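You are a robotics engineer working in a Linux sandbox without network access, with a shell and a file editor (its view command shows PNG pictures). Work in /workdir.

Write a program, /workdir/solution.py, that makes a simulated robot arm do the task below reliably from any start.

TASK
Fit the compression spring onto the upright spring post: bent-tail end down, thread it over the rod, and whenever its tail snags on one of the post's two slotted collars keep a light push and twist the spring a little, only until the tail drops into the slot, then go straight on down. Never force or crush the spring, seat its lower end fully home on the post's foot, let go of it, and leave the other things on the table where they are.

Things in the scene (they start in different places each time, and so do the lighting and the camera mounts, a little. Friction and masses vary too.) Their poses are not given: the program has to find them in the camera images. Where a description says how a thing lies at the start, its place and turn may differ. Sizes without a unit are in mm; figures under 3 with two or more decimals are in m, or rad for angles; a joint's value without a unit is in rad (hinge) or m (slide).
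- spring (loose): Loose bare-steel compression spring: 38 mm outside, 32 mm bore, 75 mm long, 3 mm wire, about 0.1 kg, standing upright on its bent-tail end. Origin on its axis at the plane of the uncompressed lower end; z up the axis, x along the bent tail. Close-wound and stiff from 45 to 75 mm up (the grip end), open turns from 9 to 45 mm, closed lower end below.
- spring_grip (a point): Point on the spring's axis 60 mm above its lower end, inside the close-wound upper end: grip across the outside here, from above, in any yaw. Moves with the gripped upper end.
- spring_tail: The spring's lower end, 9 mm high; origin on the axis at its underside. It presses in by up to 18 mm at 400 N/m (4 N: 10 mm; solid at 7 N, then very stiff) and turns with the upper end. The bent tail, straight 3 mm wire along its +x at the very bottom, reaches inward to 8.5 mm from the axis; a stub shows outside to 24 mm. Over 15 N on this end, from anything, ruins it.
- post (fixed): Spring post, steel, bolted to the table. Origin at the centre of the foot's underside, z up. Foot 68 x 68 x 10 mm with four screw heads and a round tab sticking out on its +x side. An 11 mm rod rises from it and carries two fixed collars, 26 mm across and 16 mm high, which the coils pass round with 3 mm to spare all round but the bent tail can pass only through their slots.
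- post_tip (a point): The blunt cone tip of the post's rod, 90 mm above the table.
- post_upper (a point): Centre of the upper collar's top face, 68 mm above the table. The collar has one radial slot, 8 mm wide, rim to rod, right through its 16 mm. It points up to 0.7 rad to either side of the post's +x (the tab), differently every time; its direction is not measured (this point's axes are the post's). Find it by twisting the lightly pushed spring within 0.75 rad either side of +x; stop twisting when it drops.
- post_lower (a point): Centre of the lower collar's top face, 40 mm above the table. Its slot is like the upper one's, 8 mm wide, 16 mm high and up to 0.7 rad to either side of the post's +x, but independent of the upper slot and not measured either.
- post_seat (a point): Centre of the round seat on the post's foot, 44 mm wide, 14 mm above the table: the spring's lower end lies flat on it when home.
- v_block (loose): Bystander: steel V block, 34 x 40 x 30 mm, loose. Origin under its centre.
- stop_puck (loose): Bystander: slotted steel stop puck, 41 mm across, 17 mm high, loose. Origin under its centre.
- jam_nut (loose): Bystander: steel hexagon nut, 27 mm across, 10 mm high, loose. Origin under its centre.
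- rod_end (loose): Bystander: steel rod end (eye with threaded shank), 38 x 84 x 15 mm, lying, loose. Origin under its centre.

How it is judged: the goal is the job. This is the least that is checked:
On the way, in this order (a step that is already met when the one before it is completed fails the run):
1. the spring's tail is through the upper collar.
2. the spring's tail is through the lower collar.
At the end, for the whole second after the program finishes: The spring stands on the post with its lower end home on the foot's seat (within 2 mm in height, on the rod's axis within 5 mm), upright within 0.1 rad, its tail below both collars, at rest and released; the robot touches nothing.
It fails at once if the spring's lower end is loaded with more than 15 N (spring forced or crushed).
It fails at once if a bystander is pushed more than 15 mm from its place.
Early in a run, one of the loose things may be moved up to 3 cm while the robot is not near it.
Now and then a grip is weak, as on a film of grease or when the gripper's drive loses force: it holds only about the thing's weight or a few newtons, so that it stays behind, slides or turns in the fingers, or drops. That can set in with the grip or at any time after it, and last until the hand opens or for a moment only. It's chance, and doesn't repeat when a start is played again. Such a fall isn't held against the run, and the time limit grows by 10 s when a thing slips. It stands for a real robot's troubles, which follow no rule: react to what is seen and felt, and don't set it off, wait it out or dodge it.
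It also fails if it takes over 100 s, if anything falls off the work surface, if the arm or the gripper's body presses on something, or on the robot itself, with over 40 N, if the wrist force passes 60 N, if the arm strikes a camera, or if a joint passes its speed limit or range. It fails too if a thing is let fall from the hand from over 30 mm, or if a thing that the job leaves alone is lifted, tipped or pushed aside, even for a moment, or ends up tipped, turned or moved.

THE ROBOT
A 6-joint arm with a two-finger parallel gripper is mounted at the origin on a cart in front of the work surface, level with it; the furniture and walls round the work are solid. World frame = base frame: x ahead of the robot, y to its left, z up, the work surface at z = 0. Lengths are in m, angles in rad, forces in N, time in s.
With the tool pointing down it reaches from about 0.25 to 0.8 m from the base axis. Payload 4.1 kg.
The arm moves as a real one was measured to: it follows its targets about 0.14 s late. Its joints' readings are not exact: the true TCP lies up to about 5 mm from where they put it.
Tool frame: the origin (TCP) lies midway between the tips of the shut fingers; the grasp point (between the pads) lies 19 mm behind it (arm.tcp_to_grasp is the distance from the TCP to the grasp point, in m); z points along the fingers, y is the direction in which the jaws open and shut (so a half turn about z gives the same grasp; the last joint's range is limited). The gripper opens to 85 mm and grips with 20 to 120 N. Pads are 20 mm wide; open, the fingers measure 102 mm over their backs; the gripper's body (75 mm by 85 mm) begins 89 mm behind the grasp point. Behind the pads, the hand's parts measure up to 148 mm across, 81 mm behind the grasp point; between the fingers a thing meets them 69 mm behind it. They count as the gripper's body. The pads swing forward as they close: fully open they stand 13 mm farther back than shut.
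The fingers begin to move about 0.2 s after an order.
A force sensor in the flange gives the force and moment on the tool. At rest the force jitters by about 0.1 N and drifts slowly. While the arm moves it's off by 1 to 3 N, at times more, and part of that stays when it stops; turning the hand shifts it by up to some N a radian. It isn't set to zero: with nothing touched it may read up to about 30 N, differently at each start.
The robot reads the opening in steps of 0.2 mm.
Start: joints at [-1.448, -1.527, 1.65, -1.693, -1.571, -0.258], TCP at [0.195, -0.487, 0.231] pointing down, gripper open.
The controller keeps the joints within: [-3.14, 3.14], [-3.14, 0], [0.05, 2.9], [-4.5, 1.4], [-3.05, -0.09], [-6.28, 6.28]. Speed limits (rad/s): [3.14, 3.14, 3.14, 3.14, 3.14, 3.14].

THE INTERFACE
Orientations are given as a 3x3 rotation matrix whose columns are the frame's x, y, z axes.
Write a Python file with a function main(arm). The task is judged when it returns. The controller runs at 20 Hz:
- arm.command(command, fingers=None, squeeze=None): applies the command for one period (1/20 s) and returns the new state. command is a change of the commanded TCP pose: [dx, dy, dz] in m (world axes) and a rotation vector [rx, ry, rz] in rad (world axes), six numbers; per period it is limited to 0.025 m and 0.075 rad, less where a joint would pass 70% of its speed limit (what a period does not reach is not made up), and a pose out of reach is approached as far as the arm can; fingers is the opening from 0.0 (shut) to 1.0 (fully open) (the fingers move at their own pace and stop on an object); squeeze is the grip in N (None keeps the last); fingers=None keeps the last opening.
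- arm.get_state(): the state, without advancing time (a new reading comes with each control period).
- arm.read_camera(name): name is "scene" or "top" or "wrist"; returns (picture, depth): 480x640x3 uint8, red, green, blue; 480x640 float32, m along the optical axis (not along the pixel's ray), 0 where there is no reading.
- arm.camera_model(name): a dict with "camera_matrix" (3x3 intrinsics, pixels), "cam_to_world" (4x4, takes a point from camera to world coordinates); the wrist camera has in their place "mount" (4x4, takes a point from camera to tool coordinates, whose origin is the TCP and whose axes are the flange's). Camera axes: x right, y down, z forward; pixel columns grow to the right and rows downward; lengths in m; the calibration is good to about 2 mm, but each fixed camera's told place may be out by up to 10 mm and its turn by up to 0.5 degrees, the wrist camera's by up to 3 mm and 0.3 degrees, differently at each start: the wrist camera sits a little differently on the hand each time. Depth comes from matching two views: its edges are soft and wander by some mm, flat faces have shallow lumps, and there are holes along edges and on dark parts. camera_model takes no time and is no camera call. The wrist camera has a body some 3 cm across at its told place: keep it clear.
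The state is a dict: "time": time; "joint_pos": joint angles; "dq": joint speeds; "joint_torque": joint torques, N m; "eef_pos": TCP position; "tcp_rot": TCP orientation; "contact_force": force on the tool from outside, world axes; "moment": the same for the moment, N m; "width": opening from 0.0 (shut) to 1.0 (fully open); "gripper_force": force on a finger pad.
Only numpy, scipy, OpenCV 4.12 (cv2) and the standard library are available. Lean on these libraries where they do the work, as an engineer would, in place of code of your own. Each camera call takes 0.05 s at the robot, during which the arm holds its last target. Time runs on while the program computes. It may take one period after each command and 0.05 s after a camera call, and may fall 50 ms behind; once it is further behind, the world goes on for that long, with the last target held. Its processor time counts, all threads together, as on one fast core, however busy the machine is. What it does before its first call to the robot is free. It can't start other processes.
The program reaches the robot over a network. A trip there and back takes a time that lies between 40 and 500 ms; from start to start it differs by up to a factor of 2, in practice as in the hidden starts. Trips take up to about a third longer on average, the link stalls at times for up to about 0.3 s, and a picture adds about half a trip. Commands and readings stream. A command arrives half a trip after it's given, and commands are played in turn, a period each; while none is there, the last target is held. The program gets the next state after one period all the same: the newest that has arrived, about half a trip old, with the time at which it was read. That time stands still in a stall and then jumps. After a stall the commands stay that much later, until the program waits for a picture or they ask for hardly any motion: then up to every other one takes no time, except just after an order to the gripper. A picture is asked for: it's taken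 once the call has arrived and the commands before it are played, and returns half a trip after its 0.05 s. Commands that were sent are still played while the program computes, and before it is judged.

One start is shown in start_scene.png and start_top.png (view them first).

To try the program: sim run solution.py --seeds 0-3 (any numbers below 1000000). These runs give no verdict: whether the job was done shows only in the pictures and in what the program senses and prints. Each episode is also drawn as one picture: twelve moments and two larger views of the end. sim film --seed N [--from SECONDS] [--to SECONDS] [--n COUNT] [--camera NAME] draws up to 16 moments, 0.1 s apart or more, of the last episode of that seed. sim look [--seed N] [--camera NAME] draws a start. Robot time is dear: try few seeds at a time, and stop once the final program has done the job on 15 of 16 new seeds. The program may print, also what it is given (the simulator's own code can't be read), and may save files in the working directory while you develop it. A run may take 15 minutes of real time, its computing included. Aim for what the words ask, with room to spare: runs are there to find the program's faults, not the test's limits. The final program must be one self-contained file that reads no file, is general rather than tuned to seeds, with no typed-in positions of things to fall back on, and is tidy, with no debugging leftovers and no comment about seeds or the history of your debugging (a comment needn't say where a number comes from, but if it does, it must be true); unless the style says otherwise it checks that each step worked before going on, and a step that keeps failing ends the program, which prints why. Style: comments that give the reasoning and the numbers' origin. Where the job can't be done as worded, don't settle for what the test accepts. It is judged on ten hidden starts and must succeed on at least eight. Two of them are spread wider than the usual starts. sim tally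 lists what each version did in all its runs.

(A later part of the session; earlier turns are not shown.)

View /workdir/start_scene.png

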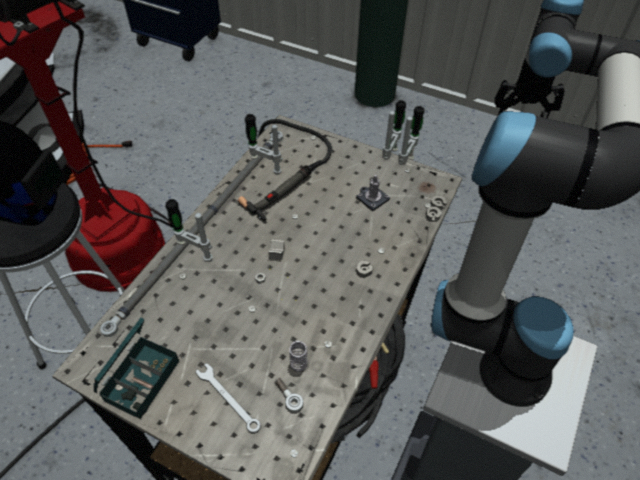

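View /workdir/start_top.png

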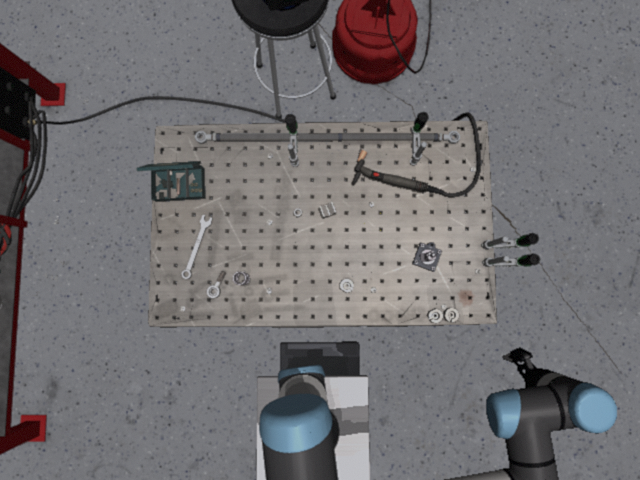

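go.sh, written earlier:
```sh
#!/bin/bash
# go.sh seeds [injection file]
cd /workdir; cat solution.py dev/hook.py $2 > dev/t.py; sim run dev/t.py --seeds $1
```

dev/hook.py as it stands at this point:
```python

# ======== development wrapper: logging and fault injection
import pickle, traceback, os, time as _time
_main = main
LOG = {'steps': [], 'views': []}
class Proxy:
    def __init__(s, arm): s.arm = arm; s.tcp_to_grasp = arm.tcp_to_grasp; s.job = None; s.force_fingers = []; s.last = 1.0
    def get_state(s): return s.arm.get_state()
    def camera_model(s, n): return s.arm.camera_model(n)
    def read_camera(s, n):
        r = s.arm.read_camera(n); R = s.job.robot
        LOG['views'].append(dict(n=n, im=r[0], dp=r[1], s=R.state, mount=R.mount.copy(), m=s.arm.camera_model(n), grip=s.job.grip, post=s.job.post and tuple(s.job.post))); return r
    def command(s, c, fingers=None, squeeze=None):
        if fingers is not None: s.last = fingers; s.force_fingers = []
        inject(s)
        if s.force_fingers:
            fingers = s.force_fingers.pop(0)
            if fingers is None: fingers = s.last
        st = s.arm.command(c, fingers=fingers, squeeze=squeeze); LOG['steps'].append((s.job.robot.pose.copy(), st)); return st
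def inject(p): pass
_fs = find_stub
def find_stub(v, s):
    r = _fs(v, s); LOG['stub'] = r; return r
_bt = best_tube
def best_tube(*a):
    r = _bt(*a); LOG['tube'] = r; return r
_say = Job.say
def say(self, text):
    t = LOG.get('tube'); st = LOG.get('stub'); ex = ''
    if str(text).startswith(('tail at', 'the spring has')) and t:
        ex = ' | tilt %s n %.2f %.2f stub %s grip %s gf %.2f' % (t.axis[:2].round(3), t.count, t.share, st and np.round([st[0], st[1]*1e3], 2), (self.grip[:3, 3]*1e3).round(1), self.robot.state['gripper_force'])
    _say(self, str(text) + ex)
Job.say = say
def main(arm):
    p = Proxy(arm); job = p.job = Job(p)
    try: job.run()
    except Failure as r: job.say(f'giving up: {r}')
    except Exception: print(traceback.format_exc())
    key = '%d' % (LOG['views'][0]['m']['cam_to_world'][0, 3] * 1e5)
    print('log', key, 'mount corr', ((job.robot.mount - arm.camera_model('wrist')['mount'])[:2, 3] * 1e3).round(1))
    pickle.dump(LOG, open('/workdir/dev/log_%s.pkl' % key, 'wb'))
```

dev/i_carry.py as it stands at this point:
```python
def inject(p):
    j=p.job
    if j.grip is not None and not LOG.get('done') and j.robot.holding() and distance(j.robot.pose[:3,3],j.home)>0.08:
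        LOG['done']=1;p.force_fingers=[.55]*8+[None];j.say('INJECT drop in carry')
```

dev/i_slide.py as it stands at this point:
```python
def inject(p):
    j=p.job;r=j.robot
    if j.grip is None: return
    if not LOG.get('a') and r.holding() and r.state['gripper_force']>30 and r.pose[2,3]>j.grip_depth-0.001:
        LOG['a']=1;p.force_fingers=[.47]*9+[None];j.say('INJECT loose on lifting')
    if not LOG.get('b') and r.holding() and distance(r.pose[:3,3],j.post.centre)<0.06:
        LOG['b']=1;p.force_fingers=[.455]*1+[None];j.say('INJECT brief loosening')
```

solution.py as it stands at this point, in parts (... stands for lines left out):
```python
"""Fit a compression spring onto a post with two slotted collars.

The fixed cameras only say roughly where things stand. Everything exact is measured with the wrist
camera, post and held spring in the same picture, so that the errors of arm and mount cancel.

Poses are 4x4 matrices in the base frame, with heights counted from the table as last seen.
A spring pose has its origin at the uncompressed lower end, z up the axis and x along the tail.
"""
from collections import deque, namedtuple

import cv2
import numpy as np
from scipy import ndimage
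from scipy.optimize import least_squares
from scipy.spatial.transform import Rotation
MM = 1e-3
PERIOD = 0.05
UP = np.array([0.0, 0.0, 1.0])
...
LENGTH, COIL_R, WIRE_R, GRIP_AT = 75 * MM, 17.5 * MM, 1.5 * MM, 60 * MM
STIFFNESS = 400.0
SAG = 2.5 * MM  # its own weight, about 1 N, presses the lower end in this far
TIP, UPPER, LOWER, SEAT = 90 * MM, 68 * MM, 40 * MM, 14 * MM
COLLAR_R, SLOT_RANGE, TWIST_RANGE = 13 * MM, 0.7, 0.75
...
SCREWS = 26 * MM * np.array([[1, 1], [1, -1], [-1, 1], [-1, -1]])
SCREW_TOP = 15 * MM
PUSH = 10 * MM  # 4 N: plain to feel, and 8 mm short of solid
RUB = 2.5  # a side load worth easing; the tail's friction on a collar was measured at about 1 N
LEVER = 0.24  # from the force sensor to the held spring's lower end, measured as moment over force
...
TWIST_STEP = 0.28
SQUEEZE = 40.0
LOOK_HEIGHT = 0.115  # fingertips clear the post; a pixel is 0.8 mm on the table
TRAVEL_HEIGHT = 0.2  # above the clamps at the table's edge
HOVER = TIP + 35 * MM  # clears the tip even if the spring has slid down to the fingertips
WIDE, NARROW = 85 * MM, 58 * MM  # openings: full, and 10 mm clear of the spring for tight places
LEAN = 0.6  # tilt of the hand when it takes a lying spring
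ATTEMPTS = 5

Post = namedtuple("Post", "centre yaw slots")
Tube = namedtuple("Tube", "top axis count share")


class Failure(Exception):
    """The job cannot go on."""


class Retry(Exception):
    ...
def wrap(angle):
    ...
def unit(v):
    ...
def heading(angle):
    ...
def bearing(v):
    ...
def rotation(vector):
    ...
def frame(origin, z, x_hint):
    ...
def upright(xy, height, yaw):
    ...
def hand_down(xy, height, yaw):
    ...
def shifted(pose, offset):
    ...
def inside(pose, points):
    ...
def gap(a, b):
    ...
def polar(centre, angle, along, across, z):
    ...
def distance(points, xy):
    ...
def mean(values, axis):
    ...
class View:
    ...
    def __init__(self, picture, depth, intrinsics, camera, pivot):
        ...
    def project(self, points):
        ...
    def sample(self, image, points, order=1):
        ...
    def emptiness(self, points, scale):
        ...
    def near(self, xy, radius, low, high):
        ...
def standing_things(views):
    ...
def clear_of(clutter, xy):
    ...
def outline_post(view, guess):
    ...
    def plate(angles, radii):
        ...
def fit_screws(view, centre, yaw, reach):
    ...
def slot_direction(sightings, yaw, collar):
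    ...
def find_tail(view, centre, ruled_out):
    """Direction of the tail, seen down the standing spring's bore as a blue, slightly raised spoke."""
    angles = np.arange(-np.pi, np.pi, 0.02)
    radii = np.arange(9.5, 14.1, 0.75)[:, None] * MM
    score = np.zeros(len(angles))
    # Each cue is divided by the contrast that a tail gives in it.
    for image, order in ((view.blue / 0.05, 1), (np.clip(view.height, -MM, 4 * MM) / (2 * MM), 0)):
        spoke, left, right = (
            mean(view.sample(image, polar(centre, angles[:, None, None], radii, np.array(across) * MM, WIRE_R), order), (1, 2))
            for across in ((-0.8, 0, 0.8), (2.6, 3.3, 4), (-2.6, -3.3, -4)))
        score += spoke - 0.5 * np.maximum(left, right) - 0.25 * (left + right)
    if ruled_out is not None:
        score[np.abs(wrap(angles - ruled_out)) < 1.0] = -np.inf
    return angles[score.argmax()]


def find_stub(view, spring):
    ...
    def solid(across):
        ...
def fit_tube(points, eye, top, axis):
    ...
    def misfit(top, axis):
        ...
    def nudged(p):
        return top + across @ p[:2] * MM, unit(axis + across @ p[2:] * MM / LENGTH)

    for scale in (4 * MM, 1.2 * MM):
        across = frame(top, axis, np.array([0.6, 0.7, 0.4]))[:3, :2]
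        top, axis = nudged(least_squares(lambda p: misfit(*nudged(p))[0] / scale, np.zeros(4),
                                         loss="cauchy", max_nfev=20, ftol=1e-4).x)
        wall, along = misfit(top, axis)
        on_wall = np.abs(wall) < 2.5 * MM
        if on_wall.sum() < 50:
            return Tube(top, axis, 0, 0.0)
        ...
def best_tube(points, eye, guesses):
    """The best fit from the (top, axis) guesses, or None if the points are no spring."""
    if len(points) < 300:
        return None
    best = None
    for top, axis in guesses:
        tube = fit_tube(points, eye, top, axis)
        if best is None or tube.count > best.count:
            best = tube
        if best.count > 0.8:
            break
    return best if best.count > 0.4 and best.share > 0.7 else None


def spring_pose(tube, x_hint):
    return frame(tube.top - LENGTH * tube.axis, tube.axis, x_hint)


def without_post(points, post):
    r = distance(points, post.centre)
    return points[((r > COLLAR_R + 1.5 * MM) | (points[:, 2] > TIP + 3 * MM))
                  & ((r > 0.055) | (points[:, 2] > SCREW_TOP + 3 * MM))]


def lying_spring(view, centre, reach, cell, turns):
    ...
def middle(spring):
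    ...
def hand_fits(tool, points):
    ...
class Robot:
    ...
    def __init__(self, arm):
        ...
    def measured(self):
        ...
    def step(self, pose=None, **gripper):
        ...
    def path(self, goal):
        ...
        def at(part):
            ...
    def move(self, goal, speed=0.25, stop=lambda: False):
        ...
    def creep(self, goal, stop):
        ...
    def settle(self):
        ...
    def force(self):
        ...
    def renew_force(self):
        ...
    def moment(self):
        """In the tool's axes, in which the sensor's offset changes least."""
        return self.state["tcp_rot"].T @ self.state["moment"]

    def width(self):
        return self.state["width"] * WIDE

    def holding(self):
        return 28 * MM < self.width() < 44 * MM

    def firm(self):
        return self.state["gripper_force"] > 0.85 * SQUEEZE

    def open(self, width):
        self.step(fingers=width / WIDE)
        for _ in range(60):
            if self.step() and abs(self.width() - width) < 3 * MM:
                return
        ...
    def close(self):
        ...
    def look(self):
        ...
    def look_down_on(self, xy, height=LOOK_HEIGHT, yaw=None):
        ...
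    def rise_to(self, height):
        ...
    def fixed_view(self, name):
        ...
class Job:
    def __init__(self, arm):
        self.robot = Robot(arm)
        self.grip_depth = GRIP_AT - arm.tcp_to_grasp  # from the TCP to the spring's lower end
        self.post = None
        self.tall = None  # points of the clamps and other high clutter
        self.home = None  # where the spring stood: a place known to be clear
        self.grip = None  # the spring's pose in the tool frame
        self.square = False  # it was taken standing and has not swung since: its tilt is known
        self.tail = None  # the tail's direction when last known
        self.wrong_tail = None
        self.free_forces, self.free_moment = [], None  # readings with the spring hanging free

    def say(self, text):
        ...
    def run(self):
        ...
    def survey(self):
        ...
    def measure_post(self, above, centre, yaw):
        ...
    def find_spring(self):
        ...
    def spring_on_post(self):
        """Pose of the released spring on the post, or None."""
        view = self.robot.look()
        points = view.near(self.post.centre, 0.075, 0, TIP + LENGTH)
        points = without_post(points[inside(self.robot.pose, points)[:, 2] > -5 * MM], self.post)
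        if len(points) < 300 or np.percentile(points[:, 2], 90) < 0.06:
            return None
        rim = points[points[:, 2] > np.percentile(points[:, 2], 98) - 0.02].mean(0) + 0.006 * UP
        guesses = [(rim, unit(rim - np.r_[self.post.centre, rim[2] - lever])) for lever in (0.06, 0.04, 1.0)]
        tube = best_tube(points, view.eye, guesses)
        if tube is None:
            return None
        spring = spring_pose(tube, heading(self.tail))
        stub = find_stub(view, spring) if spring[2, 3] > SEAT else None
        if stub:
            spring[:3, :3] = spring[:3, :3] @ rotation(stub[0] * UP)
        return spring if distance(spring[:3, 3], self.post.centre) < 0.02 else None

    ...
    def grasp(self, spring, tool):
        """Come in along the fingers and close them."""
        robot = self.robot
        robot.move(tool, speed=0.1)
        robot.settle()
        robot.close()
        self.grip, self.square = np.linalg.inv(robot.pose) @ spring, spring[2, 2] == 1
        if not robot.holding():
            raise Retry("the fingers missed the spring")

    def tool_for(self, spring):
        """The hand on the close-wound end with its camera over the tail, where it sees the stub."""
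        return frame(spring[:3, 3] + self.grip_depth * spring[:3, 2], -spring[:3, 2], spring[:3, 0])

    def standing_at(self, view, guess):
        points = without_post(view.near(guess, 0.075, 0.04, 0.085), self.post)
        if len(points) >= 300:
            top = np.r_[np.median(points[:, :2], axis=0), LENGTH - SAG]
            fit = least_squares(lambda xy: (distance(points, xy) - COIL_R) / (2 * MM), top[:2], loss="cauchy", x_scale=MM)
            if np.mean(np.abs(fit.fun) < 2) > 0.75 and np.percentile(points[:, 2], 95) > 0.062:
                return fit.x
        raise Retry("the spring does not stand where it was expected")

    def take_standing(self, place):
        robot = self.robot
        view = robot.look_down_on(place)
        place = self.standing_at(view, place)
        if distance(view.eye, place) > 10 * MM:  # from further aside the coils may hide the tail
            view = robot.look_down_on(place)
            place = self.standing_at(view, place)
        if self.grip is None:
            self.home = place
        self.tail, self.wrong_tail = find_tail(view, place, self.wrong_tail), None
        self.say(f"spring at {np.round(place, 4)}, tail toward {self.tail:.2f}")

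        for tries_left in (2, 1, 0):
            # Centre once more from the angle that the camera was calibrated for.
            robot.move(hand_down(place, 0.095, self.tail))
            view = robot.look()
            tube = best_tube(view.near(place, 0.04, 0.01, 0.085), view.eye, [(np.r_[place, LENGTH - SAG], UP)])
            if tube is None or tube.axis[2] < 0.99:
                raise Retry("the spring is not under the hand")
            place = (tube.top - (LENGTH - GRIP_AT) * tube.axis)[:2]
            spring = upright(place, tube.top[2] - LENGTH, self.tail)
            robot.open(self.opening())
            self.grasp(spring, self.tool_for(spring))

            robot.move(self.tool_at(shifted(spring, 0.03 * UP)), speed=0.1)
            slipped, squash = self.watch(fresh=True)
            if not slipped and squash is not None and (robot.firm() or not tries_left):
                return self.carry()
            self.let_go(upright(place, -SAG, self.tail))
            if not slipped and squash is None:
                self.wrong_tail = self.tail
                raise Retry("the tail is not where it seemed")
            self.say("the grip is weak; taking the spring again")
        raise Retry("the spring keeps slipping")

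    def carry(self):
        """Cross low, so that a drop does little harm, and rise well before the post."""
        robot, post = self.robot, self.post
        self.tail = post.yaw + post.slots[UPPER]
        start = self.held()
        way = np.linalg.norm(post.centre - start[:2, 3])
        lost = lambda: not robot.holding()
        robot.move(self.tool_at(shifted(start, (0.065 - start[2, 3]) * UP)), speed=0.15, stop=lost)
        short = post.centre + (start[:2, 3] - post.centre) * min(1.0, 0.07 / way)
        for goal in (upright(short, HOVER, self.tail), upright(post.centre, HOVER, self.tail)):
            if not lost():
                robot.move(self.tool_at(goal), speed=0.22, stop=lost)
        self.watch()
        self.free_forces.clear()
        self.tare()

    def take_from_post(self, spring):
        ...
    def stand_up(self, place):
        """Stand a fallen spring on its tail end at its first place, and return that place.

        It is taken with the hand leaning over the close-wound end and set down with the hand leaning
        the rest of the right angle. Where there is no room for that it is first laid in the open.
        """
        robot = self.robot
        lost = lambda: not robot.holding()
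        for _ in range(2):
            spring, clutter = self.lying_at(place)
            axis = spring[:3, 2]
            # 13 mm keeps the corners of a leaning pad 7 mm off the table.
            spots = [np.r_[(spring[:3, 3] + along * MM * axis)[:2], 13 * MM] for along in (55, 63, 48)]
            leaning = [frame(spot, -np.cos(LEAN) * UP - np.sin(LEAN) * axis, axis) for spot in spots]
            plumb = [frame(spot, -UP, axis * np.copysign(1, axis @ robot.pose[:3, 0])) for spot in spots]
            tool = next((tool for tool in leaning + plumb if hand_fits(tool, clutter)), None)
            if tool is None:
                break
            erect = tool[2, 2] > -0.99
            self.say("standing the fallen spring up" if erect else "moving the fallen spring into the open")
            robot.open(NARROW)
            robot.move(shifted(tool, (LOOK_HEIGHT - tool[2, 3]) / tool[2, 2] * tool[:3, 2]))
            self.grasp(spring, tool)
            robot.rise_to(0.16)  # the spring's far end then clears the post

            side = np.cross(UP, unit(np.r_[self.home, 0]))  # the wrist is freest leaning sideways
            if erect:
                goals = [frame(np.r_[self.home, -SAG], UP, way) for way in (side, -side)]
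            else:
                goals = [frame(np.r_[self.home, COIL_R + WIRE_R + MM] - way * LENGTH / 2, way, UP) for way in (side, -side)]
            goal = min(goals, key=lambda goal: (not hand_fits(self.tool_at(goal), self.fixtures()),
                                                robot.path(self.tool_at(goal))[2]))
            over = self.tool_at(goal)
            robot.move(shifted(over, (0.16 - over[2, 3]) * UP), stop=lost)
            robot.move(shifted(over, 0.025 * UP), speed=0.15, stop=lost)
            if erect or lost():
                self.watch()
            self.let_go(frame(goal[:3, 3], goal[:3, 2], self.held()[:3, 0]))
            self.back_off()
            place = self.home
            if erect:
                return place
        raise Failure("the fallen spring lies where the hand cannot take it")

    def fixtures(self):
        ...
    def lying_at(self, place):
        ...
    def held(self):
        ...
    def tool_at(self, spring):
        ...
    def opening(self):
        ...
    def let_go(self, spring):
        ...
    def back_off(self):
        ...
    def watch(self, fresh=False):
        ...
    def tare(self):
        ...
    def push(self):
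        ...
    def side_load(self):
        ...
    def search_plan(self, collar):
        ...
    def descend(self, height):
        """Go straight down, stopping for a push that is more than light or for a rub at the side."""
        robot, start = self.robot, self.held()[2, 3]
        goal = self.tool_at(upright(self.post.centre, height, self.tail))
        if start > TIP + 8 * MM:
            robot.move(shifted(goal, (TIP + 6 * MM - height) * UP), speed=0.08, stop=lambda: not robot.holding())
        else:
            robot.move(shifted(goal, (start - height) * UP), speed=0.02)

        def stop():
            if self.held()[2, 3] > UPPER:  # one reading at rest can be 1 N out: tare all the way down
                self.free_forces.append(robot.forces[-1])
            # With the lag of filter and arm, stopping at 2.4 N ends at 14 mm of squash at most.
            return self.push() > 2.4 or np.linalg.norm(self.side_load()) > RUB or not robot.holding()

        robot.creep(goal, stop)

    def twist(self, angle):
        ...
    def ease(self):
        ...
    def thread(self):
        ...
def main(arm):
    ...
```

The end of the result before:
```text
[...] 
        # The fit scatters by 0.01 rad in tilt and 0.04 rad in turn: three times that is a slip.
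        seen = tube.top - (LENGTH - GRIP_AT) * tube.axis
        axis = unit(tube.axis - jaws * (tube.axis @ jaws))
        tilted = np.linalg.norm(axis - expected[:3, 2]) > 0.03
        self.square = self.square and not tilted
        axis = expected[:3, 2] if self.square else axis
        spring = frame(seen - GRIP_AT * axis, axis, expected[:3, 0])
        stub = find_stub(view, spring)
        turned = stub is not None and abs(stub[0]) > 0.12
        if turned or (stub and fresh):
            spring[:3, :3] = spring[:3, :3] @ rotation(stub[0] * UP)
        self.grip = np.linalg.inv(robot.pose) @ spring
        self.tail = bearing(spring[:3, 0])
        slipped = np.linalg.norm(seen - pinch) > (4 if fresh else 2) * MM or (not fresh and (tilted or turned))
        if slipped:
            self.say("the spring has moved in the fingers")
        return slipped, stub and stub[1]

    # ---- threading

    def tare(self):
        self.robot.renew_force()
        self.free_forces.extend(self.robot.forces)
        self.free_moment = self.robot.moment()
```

```bash
cd /workdir; python3 - <<'E'
s=open('solution.py').read()
def rep(a,b,n=1):
    global s
    assert s.count(a)==n,(a,s.count(a))
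    s=s.replace(a,b)
def between(a,b,new):
    global s
    i=s.index(a);j=s.index(b,i);s=s[:i]+new+s[j:]
between('The fixed cameras only say','Poses are 4x4','''The fixed cameras only say roughly where things stand. Post and held spring are both measured with
the wrist camera, at the post, so that the errors of arm and mount cancel. The camera also suggests
where the slots are; whether the tail is through one is decided by the push, and if it snags the
spring is twisted until it drops. The spring is measured again after every step, since it may slip.

''')
rep('Tube = namedtuple("Tube", "top axis count share")','Tube = namedtuple("Tube", "top axis support purity")  # share on its wall of all points, of nearby points')
rep("tube.count > best.count","tube.support > best.support");rep("best.count > 0.8","best.support > 0.8")
rep("best.count > 0.4 and best.share > 0.7","best.support > 0.4 and best.purity > 0.7")
rep("Tube(top, axis, 0, 0.0)","Tube(top, axis, 0.0, 0.0)")
between("def spring_pose(","def without_post","")
rep("spring = spring_pose(tube, heading(self.tail))","spring = frame(tube.top - LENGTH * tube.axis, tube.axis, heading(self.tail))")
rep("        self.wrong_tail = None\n","        self.wrong_tail = None  # a direction in which the tail was sought in vain\n")
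rep('''    def holding(self):
        return 28 * MM < self.width() < 44 * MM
''','''    def empty(self):
        """Whether the fingers stand at anything but the spring's 38 mm."""
        return not 28 * MM < self.width() < 44 * MM
''')
rep("        lost = lambda: not robot.holding()\n","",2)
s=s.replace("stop=lambda: not robot.holding()","stop=robot.empty").replace("not robot.holding()","robot.empty()").replace("stop=lost","stop=robot.empty").replace("lost()","robot.empty()")
rep('''    def firm(self):
''','''    def firm(self):
        """Whether the pads press about as hard as ordered."""
''')
between('        self.tail = post.yaw + post.slots[UPPER]','        self.free_forces.clear()','''        start = self.held()
        hover = upright(post.centre, HOVER, post.yaw + post.slots[UPPER])
        back = np.r_[start[:2, 3] - post.centre, 0]
        short = shifted(hover, back * min(1.0, 0.07 / np.linalg.norm(back)))
        for goal in (shifted(start, (0.065 - start[2, 3]) * UP), short, hover):
            if not robot.empty():
                robot.move(self.tool_at(goal), speed=0.2, stop=robot.empty)
        self.tail = bearing(hover[:3, 0])
        slipped, _ = self.watch()
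        if slipped:  # tilting the hand shifts the force readings, so straighten before taring
            robot.move(self.tool_at(hover), speed=0.05)
            self.watch()
''')
rep("ends at 14 mm of squash at most.","keeps even a surprise to about 14 mm.")
rep('''    def standing_at(self, view, guess):
''','''    def standing_at(self, view, guess):
        """Centre of the standing spring's rim, seen from above."""
''')
rep('''            top = np.r_[np.median(points[:, :2], axis=0), LENGTH - SAG]
            fit = least_squares(lambda xy: (distance(points, xy) - COIL_R) / (2 * MM), top[:2], loss="cauchy", x_scale=MM)
''','''            fit = least_squares(lambda xy: (distance(points, xy) - COIL_R) / (2 * MM),
                                np.median(points[:, :2], axis=0), loss="cauchy", x_scale=MM)
''')
rep('''    def take_standing(self, place):
''','''    def take_standing(self, place):
        """Pick the spring up, check grip and tail just above the table, and bring it over the post."""
''')
rep('''        spoke, left, right = (
            mean(view.sample(image, polar(centre, angles[:, None, None], radii, np.array(across) * MM, WIRE_R), order), (1, 2))
            for across in ((-0.8, 0, 0.8), (2.6, 3.3, 4), (-2.6, -3.3, -4)))
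''','''        spoke, left, right = (mean(view.sample(image, strip, order), (1, 2)) for strip in strips)
''')
rep('''    score = np.zeros(len(angles))
''','''    strips = [polar(centre, angles[:, None, None], radii, np.array(across) * MM, WIRE_R)
              for across in ((-0.8, 0, 0.8), (2.6, 3.3, 4), (-2.6, -3.3, -4))]
    score = np.zeros(len(angles))
''')
rep('''                goals = [frame(np.r_[self.home, COIL_R + WIRE_R + MM] - way * LENGTH / 2, way, UP) for way in (side, -side)]
''','''                centre = np.r_[self.home, COIL_R + WIRE_R + MM]
                goals = [frame(centre - way * LENGTH / 2, way, UP) for way in (side, -side)]
''')
open('solution.py','w').write(s)
E
grep -n "holding\|lost" solution.py; awk 'length>120{print FILENAME": "FNR": "length}' solution.py
sed -i 's/t.count, t.share/t.support, t.purity/' dev/hook.py; sed -i 's/j.robot.holding()/not j.robot.empty()/; s/ r.holding()/ not r.empty()/' dev/i_*.py
cat > dev/i_tail.py <<'E'
_ft=find_tail
def find_tail(v,c,r):
    a=_ft(v,c,r)
    if not LOG.get('w'): LOG['w']=1;print('INJECT wrong tail');return wrap(a+2.5)
    return a
E
dev/go.sh 19 dev/i_tail.py; sim run solution.py --seeds 100-103
```

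```text
637:        lost_at = robot.pose[:2, 3].copy()
639:            spot = lost_at + aside
solution.py: 999: 121
seed 19: ran (47.97 s, 0.26 s of it while the program computed)
  peaks (forces smoothed over 0.04 s; joint_speed as a share of its limit): {'wrist_N': 1.68, 'joint_speed': 0.46}
  printed:
      7.6 s  post at [ 0.4302 -0.07  ], yaw -0.36; slots seem to be at 0.02 and -0.14
    INJECT wrong tail
     10.4 s  spring at [0.6005 0.2211], tail toward 2.38
     17.4 s  the tail is not where it seemed
     23.4 s  spring at [0.5996 0.2209], tail toward -0.26
     29.3 s  the grip is weak; taking the spring again
     39.9 s  tail at 60 mm, turned 0.02 rad, push 0.4 N, side load 0.0 N | tilt [ 0.008 -0.004] n 0.90 0.92 stub [0.02 2.  ] grip [ 0.1  0.  41.8] gf 42.83
     42.2 s  tail at 31 mm, turned 0.02 rad, push 0.1 N, side load 0.0 N | tilt [ 0.007 -0.012] n 0.89 0.92 stub [0. 3.] grip [ 0.1  0.  41.9] gf 42.83
     44.0 s  tail at 13 mm, turned 0.02 rad, push 1.5 N, side load 0.5 N | tilt [ 0.    -0.003] n 0.84 0.95 stub None grip [ 0.3  0.1 41.5] gf 43.00
     46.5 s  spring is home and released: 0.4 mm off the axis, tilted 0.01 rad, top 71.6 mm above the seat
    log 37197 mount corr [-0.   1.5]
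seed 19 drawn, picture: /workdir/pics/film_30_19.png
1 run
seed 100: ran (35.43 s)
  peaks (forces smoothed over 0.04 s; joint_speed as a share of its limit): {'wrist_N': 3.55, 'joint_speed': 0.51}
  printed:
      7.7 s  post at [ 0.6532 -0.1505], yaw -0.38; slots seem to be at 0.52 and -0.30
     10.7 s  spring at [0.5406 0.1516], tail toward -1.62
     22.6 s  tail at 60 mm, turned 0.52 rad, push 0.1 N, side load 0.1 N
     24.9 s  tail at 39 mm, turned 0.52 rad, push 3.1 N, side load 1.0 N
     26.8 s  tail at 39 mm, turned 0.24 rad, push 3.5 N, side load 1.1 N
     28.7 s  tail at 34 mm, turned -0.04 rad, push 1.4 N, side load 4.5 N
     29.8 s  tail at 28 mm, turned -0.16 rad, push -0.7 N, side load 0.4 N
     31.6 s  tail at 15 mm, turned -0.16 rad, push 2.0 N, side load 0.7 N
     34.1 s  spring is home and released: 0.5 mm off the axis, tilted 0.01 rad, top 71.2 mm above the seat
seed 101: ran (30.89 s)
  peaks (forces smoothed over 0.04 s; joint_speed as a share of its limit): {'wrist_N': 2.75, 'joint_speed': 0.47}
  printed:
      6.8 s  post at [ 0.5676 -0.3154], yaw 0.07; slots seem to be at -0.14 and 0.30
      9.9 s  spring at [0.578  0.1079], tail toward -0.50
     21.6 s  tail at 58 mm, turned -0.14 rad, push 0.1 N, side load 0.1 N
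     23.7 s  tail at 38 mm, turned -0.14 rad, push 3.1 N, side load 1.6 N
     25.1 s  tail at 30 mm, turned 0.01 rad, push 0.0 N, side load 0.2 N
     26.8 s  tail at 13 mm, turned 0.01 rad, push 1.5 N, side load 0.9 N
     29.6 s  spring is home and released: 0.6 mm off the axis, tilted 0.01 rad, top 70.8 mm above the seat
seed 102: ran (30.75 s)
  peaks (forces smoothed over 0.04 s; joint_speed as a share of its limit): {'wrist_N': 3.27, 'joint_speed': 0.49}
  printed:
      6.5 s  post at [ 0.4121 -0.2972], yaw -0.17; slots seem to be at 0.12 and -0.24
      9.7 s  spring at [0.4299 0.1358], tail toward 2.18
     21.6 s  tail at 59 mm, turned 0.12 rad, push 0.2 N, side load 0.0 N
     23.8 s  tail at 38 mm, turned 0.12 rad, push 3.0 N, side load 0.9 N
     25.1 s  tail at 31 mm, turned -0.03 rad, push -0.3 N, side load 0.5 N
     26.9 s  tail at 14 mm, turned -0.03 rad, push 1.9 N, side load 0.9 N
     29.4 s  spring is home and released: 0.5 mm off the axis, tilted 0.03 rad, top 70.8 mm above the seat
seed 103: ran (28.78 s)
  peaks (forces smoothed over 0.04 s; joint_speed as a share of its limit): {'wrist_N': 1.8, 'joint_speed': 0.44}
  printed:
      7.4 s  post at [ 0.5102 -0.1178], yaw 0.28; slots seem to be at 0.24 and 0.34
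      9.8 s  spring at [0.5296 0.1008], tail toward 1.38
     20.4 s  tail at 60 mm, turned 0.24 rad, push 0.0 N, side load 0.1 N
     22.7 s  tail at 31 mm, turned 0.24 rad, push 0.0 N, side load 0.0 N
     24.6 s  tail at 12 mm, turned 0.24 rad, push 1.3 N, side load 1.2 N
     27.4 s  spring is home and released: 0.6 mm off the axis, tilted 0.01 rad, top 71.3 mm above the seat
seed 100 drawn, picture: /workdir/pics/film_34_100.png
seed 101 drawn, picture: /workdir/pics/film_34_101.png
seed 102 drawn, picture: /workdir/pics/film_34_102.png
seed 103 drawn, picture: /workdir/pics/film_34_103.png
4 run
```

View /workdir/pics/film_34_100.png

```bash
cd /workdir; sim run solution.py --seeds 104-109
```

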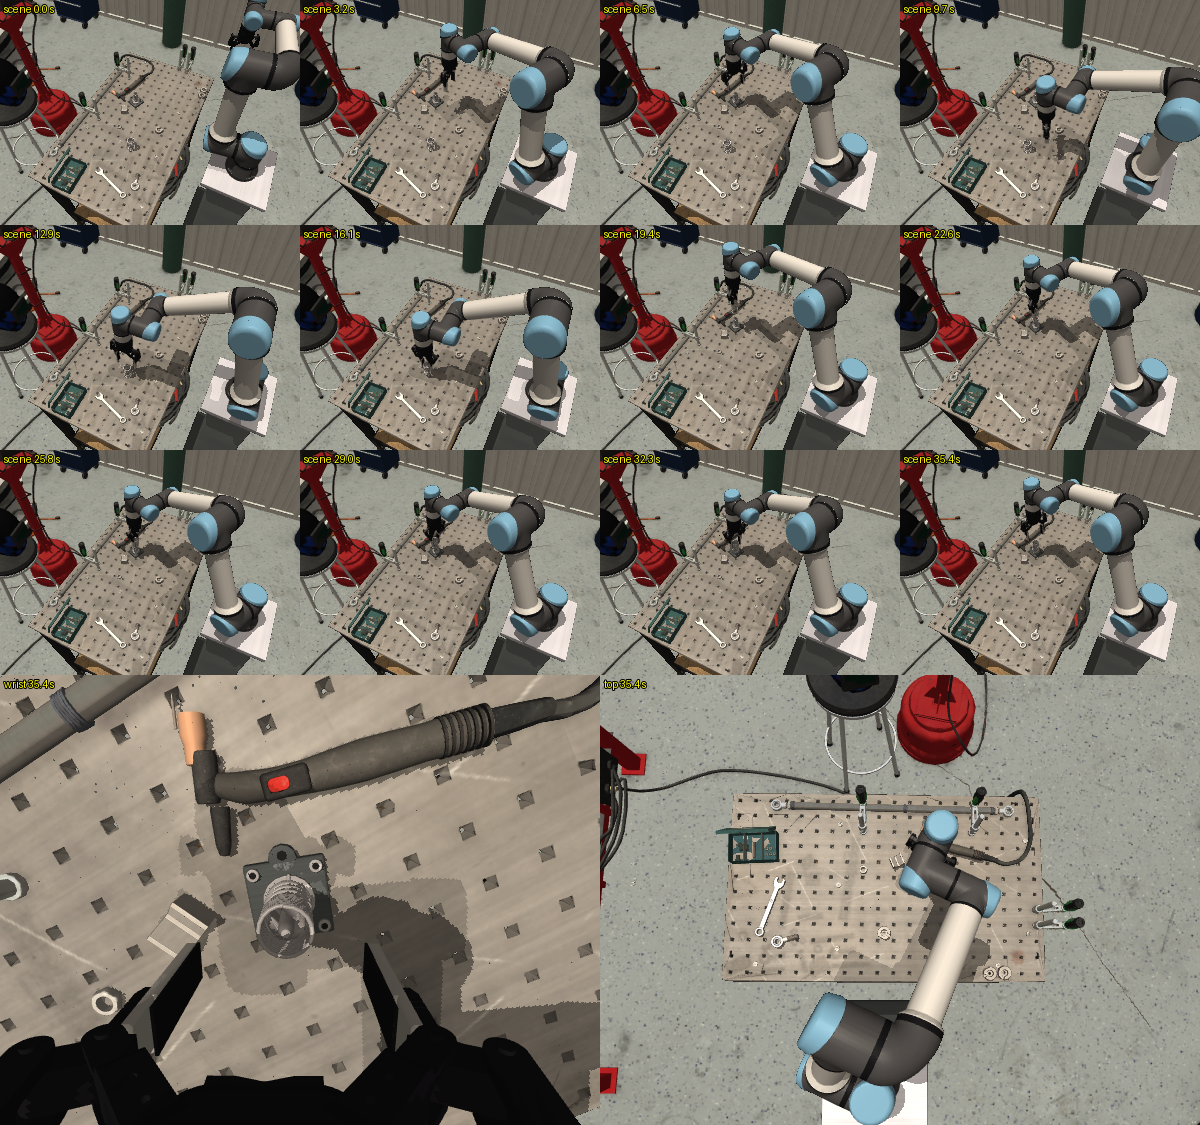

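```text
seed 104: ran (34.21 s, 0.06 s of it while the program computed)
  peaks (forces smoothed over 0.04 s; joint_speed as a share of its limit): {'wrist_N': 1.72, 'joint_speed': 0.47}
  printed:
      7.7 s  post at [ 0.5058 -0.202 ], yaw -0.31; slots seem to be at -0.10 and 0.02
     10.6 s  spring at [0.6066 0.0413], tail toward -3.08
     21.4 s  the spring has moved in the fingers
     25.8 s  tail at 58 mm, turned -0.10 rad, push 0.0 N, side load 0.1 N
     28.0 s  tail at 30 mm, turned -0.10 rad, push -0.8 N, side load 0.1 N
     30.0 s  tail at 13 mm, turned -0.10 rad, push 1.6 N, side load 0.5 N
     32.9 s  spring is home and released: 0.7 mm off the axis, tilted 0.01 rad, top 71.3 mm above the seat
seed 105: ran (30.45 s)
  peaks (forces smoothed over 0.04 s; joint_speed as a share of its limit): {'wrist_N': 1.79, 'joint_speed': 0.52}
  printed:
      7.2 s  post at [ 0.5569 -0.2217], yaw 0.00; slots seem to be at 0.10 and 0.30
      9.8 s  spring at [0.5264 0.0399], tail toward -1.64
     22.4 s  tail at 60 mm, turned 0.10 rad, push 0.4 N, side load 0.1 N
     24.6 s  tail at 31 mm, turned 0.10 rad, push 0.1 N, side load 0.1 N
     26.4 s  tail at 13 mm, turned 0.10 rad, push 1.4 N, side load 1.1 N
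     29.1 s  spring is home and released: 0.9 mm off the axis, tilted 0.02 rad, top 71.4 mm above the seat
seed 106: ran (31.47 s)
  peaks (forces smoothed over 0.04 s; joint_speed as a share of its limit): {'wrist_N': 1.77, 'joint_speed': 0.47}
  printed:
      7.6 s  post at [ 0.5906 -0.2115], yaw -0.04; slots seem to be at -0.42 and -0.60
     10.8 s  spring at [0.526  0.1561], tail toward -2.06
     23.7 s  tail at 59 mm, turned -0.42 rad, push 0.2 N, side load 0.1 N
     25.9 s  tail at 32 mm, turned -0.42 rad, push 0.4 N, side load 1.5 N
     27.7 s  tail at 17 mm, turned -0.42 rad, push 2.9 N, side load 1.2 N
     30.1 s  spring is home and released: 1.2 mm off the axis, tilted 0.02 rad, top 71.9 mm above the seat
seed 107: ran (44.06 s)
  peaks (forces smoothed over 0.04 s; joint_speed as a share of its limit): {'wrist_N': 3.45, 'joint_speed': 0.48}
  printed:
      7.0 s  post at [ 0.5826 -0.2795], yaw 0.18; slots seem to be at 0.70 and -0.42
      9.9 s  spring at [ 0.4297 -0.0389], tail toward -1.58
     17.5 s  the grip is weak; taking the spring again
     28.9 s  tail at 59 mm, turned 0.70 rad, push 0.2 N, side load 0.0 N
     31.1 s  tail at 39 mm, turned 0.70 rad, push 3.7 N, side load 0.9 N
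     33.0 s  tail at 39 mm, turned 0.42 rad, push 3.7 N, side load 0.7 N
     35.0 s  tail at 39 mm, turned 0.14 rad, push 3.5 N, side load 0.8 N
     36.9 s  tail at 39 mm, turned -0.14 rad, push 3.2 N, side load 0.7 N
     38.3 s  tail at 32 mm, turned -0.28 rad, push 0.0 N, side load 0.8 N
     40.1 s  tail at 13 mm, turned -0.28 rad, push 1.4 N, side load 0.9 N
     42.7 s  spring is home and released: 0.9 mm off the axis, tilted 0.01 rad, top 71.5 mm above the seat
seed 108: ran (34.73 s, 0.2 s of it while the program computed)
  peaks (forces smoothed over 0.04 s; joint_speed as a share of its limit): {'wrist_N': 3.51, 'joint_speed': 0.46}
  printed:
      7.3 s  post at [ 0.509  -0.1552], yaw -0.13; slots seem to be at 0.54 and 0.04
      9.6 s  spring at [0.5845 0.0187], tail toward -3.06
     22.7 s  tail at 58 mm, turned 0.54 rad, push -0.8 N, side load 0.1 N
     24.9 s  tail at 39 mm, turned 0.54 rad, push 3.2 N, side load 0.8 N
     26.9 s  tail at 30 mm, turned 0.26 rad, push -0.7 N, side load 2.2 N
     27.8 s  tail at 28 mm, turned 0.26 rad, push -0.0 N, side load 3.0 N
     29.0 s  tail at 27 mm, turned 0.14 rad, push 0.1 N, side load 0.3 N
     30.7 s  tail at 14 mm, turned 0.14 rad, push 2.0 N, side load 1.3 N
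     33.4 s  spring is home and released: 0.8 mm off the axis, tilted 0.01 rad, top 71.5 mm above the seat
seed 109: ran (32.16 s)
  peaks (forces smoothed over 0.04 s; joint_speed as a share of its limit): {'wrist_N': 1.75, 'joint_speed': 0.45}
  printed:
      7.4 s  post at [ 0.6075 -0.2272], yaw -0.15; slots seem to be at 0.00 and 0.02
     10.0 s  spring at [0.6264 0.0204], tail toward -2.60
     24.1 s  tail at 60 mm, turned 0.00 rad, push 0.4 N, side load 0.1 N
     26.3 s  tail at 32 mm, turned 0.00 rad, push 0.6 N, side load 0.1 N
     28.2 s  tail at 15 mm, turned 0.00 rad, push 2.2 N, side load 1.2 N
     30.8 s  spring is home and released: 1.1 mm off the axis, tilted 0.02 rad, top 71.9 mm above the seat
seed 104 drawn, picture: /workdir/pics/film_40_104.png
seed 105 drawn, picture: /workdir/pics/film_40_105.png
seed 106 drawn, picture: /workdir/pics/film_40_106.png
seed 107 drawn, picture: /workdir/pics/film_40_107.png
seed 108 drawn, picture: /workdir/pics/film_40_108.png
seed 109 drawn, picture: /workdir/pics/film_40_109.png
6 run
```

```bash
cd /workdir; sim run solution.py --seeds 110-115; sim tally
```

```text
seed 110: ran (32.42 s)
  peaks (forces smoothed over 0.04 s; joint_speed as a share of its limit): {'wrist_N': 3.19, 'joint_speed': 0.44}
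  printed:
      7.9 s  post at [ 0.6831 -0.0983], yaw -0.01; slots seem to be at 0.30 and -0.36
     10.3 s  spring at [0.5659 0.0526], tail toward 1.44
     21.1 s  tail at 59 mm, turned 0.30 rad, push 0.0 N, side load 0.1 N
     23.2 s  tail at 41 mm, turned 0.30 rad, push 4.3 N, side load 0.7 N
     25.2 s  tail at 41 mm, turned 0.02 rad, push 4.1 N, side load 0.3 N
     26.5 s  tail at 32 mm, turned -0.12 rad, push 0.7 N, side load 0.3 N
     28.3 s  tail at 14 mm, turned -0.12 rad, push 1.9 N, side load 1.2 N
     31.1 s  spring is home and released: 0.7 mm off the axis, tilted 0.01 rad, top 71.8 mm above the seat
seed 111: ran (32.42 s)
  peaks (forces smoothed over 0.04 s; joint_speed as a share of its limit): {'wrist_N': 3.2, 'joint_speed': 0.5}
  printed:
      7.1 s  post at [ 0.4153 -0.1707], yaw 0.12; slots seem to be at 0.64 and 0.34
      9.9 s  spring at [0.4054 0.1058], tail toward 2.58
     18.5 s  the spring has moved in the fingers
     22.6 s  tail at 59 mm, turned 0.64 rad, push 0.2 N, side load 0.0 N
     24.9 s  tail at 39 mm, turned 0.64 rad, push 3.3 N, side load 0.9 N
     26.3 s  tail at 33 mm, turned 0.52 rad, push 0.6 N, side load 1.0 N
     28.2 s  tail at 13 mm, turned 0.52 rad, push 1.4 N, side load 1.0 N
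     31.1 s  spring is home and released: 1.0 mm off the axis, tilted 0.02 rad, top 70.6 mm above the seat
seed 112: ran (35.88 s)
  peaks (forces smoothed over 0.04 s; joint_speed as a share of its limit): {'wrist_N': 3.58, 'joint_speed': 0.44}
  printed:
      7.7 s  post at [ 0.4535 -0.0534], yaw -0.39; slots seem to be at -0.36 and 0.48
     10.0 s  spring at [0.6376 0.0792], tail toward 2.22
     22.5 s  tail at 59 mm, turned -0.36 rad, push -0.2 N, side load 0.0 N
     24.7 s  tail at 41 mm, turned -0.36 rad, push 4.3 N, side load 0.7 N
     26.6 s  tail at 39 mm, turned -0.08 rad, push 3.4 N, side load 0.9 N
     28.5 s  tail at 31 mm, turned 0.20 rad, push -0.1 N, side load 1.7 N
     29.5 s  tail at 25 mm, turned 0.20 rad, push 0.1 N, side load 2.6 N
     30.6 s  tail at 25 mm, turned 0.32 rad, push 0.1 N, side load 0.3 N
     32.2 s  tail at 13 mm, turned 0.32 rad, push 1.2 N, side load 0.9 N
     34.5 s  spring is home and released: 1.1 mm off the axis, tilted 0.02 rad, top 71.5 mm above the seat
seed 113: ran (32.96 s)
  peaks (forces smoothed over 0.04 s; joint_speed as a share of its limit): {'wrist_N': 3.8, 'joint_speed': 0.48}
  printed:
      6.5 s  post at [ 0.3936 -0.2889], yaw 0.08; slots seem to be at -0.52 and 0.16
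      9.8 s  spring at [0.6175 0.1758], tail toward -0.48
     22.1 s  tail at 58 mm, turned -0.52 rad, push 0.2 N, side load 0.1 N
     24.3 s  tail at 39 mm, turned -0.52 rad, push 3.6 N, side load 0.9 N
     26.2 s  tail at 34 mm, turned -0.24 rad, push 1.6 N, side load 4.4 N
     27.3 s  tail at 30 mm, turned -0.12 rad, push -0.2 N, side load 0.1 N
     29.1 s  tail at 14 mm, turned -0.12 rad, push 1.7 N, side load 0.9 N
     31.6 s  spring is home and released: 0.7 mm off the axis, tilted 0.02 rad, top 71.2 mm above the seat
seed 114: ran (34.24 s)
  peaks (forces smoothed over 0.04 s; joint_speed as a share of its limit): {'wrist_N': 3.56, 'joint_speed': 0.56}
  printed:
      6.9 s  post at [ 0.4339 -0.168 ], yaw 0.15; slots seem to be at 0.04 and -0.66
      9.9 s  spring at [0.5829 0.1552], tail toward -1.94
     22.7 s  tail at 58 mm, turned 0.04 rad, push -0.0 N, side load 0.1 N
     24.9 s  tail at 39 mm, turned 0.04 rad, push 3.4 N, side load 0.7 N
     26.8 s  tail at 39 mm, turned -0.24 rad, push 3.8 N, side load 1.0 N
     28.6 s  tail at 30 mm, turned -0.50 rad, push -0.5 N, side load 1.4 N
     30.4 s  tail at 14 mm, turned -0.50 rad, push 1.9 N, side load 0.9 N
     32.9 s  spring is home and released: 0.8 mm off the axis, tilted 0.03 rad, top 71.5 mm above the seat
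seed 115: ran (32.03 s, 0.05 s of it while the program computed)
  peaks (forces smoothed over 0.04 s; joint_speed as a share of its limit): {'wrist_N': 3.12, 'joint_speed': 0.5}
  printed:
      7.3 s  post at [ 0.5948 -0.2645], yaw 0.25; slots seem to be at -0.12 and -0.50
     10.2 s  spring at [0.432  0.0147], tail toward -0.42
     22.0 s  tail at 60 mm, turned -0.12 rad, push -0.0 N, side load 0.0 N
     24.3 s  tail at 39 mm, turned -0.12 rad, push 3.3 N, side load 0.8 N
     26.0 s  tail at 31 mm, turned -0.33 rad, push -0.1 N, side load 0.6 N
     27.9 s  tail at 15 mm, turned -0.33 rad, push 2.2 N, side load 0.7 N
     30.7 s  spring is home and released: 0.6 mm off the axis, tilted 0.01 rad, top 71.0 mm above the seat
seed 110 drawn, picture: /workdir/pics/film_46_110.png
seed 111 drawn, picture: /workdir/pics/film_46_111.png
seed 112 drawn, picture: /workdir/pics/film_46_112.png
seed 113 drawn, picture: /workdir/pics/film_46_113.png
seed 114 drawn, picture: /workdir/pics/film_46_114.png
seed 115 drawn, picture: /workdir/pics/film_46_115.png
6 run
versions 1-5: 12 runs
version 6, dev/t.py: 1 runs, on seeds 7; peak wrist force 3 N, highest fall 63 mm, largest shift of a thing to be left alone 0 mm
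version 7, dev/t.py: 3 runs, on seeds 6,8-9; peak wrist force 9 N, highest fall 72 mm, largest shift of a thing to be left alone 4 mm
version 8, dev/t.py: 2 runs, on seeds 10-11; peak wrist force 6 N, highest fall 0 mm, largest shift of a thing to be left alone 0 mm
version 9, dev/t.py: 1 runs, on seeds 6; peak wrist force 11 N, highest fall 42 mm, largest shift of a thing to be left alone 1 mm
version 10, dev/t.py: 2 runs, on seeds 11-12; peak wrist force 4 N, highest fall 0 mm, largest shift of a thing to be left alone 0 mm
version 11, dev/t.py: 1 runs, on seeds 6; peak wrist force 6 N, highest fall 42 mm, largest shift of a thing to be left alone 1 mm
version 12, dev/t.py: 2 runs, on seeds 13-14; peak wrist force 3 N, highest fall 25 mm, largest shift of a thing to be left alone 0 mm
version 13, dev/t.py: 2 runs, on seeds 15-16; peak wrist force 3 N, highest fall 8 mm, largest shift of a thing to be left alone 0 mm
version 14, dev/t.py: 1 runs, on seeds 14; peak wrist force 3 N, highest fall 0 mm, largest shift of a thing to be left alone 0 mm
version 15, dev/t.py: 2 runs, on seeds 17-18; peak wrist force 2 N, highest fall 67 mm, largest shift of a thing to be left alone 0 mm
version 16, dev/t.py: 1 runs, on seeds 19; peak wrist force 2 N, highest fall 0 mm, largest shift of a thing to be left alone 0 mm
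version 17, solution.py as it stands: 16 runs, on seeds 100-115; peak wrist force 4 N, highest fall 0 mm, largest shift of a thing to be left alone 0 mm
```

```bash
cd /workdir; python3 - <<'E'
import cv2,glob,numpy as np
c=[]
for s in range(100,116):
    im=cv2.imread(glob.glob(f'pics/film_*_{s}.png')[0])[815:985,200:370];im=cv2.resize(im,None,fx=2,fy=2,interpolation=cv2.INTER_CUBIC);cv2.putText(im,str(s),(5,22),0,.7,(0,255,255),2);c.append(im)
cv2.imwrite('dev/o.png',np.vstack([np.hstack(c[i:i+4]) for i in range(0,16,4)]))
E
grep -n "open(\|seed\|pickle\|print(" solution.py; rm -f dev/*.pkl
```

View /workdir/dev/o.png

```text
501:    def open(self, width):
559:        print(f"{self.robot.state['time']:5.1f} s  {text}")
623:        robot.open(self.opening())
719:            robot.open(self.opening())
786:            robot.open(NARROW)
851:        self.robot.open(self.opening())
858:        robot.open(WIDE)
```

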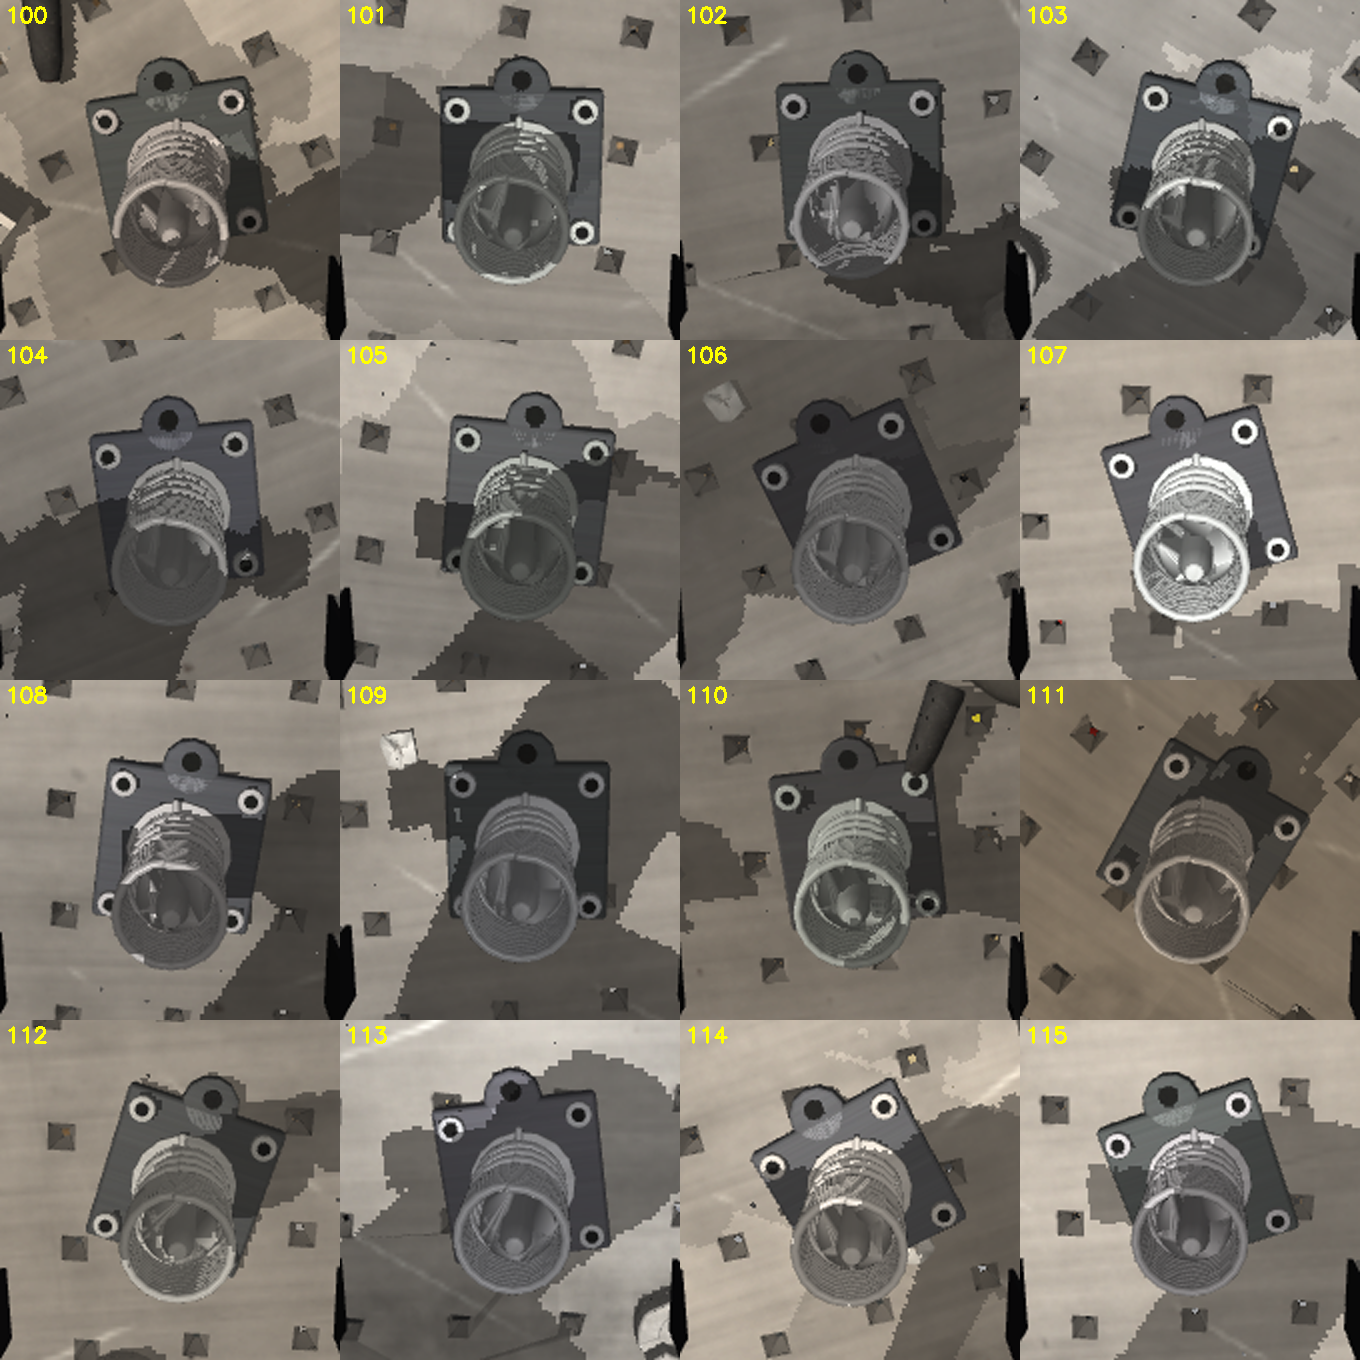

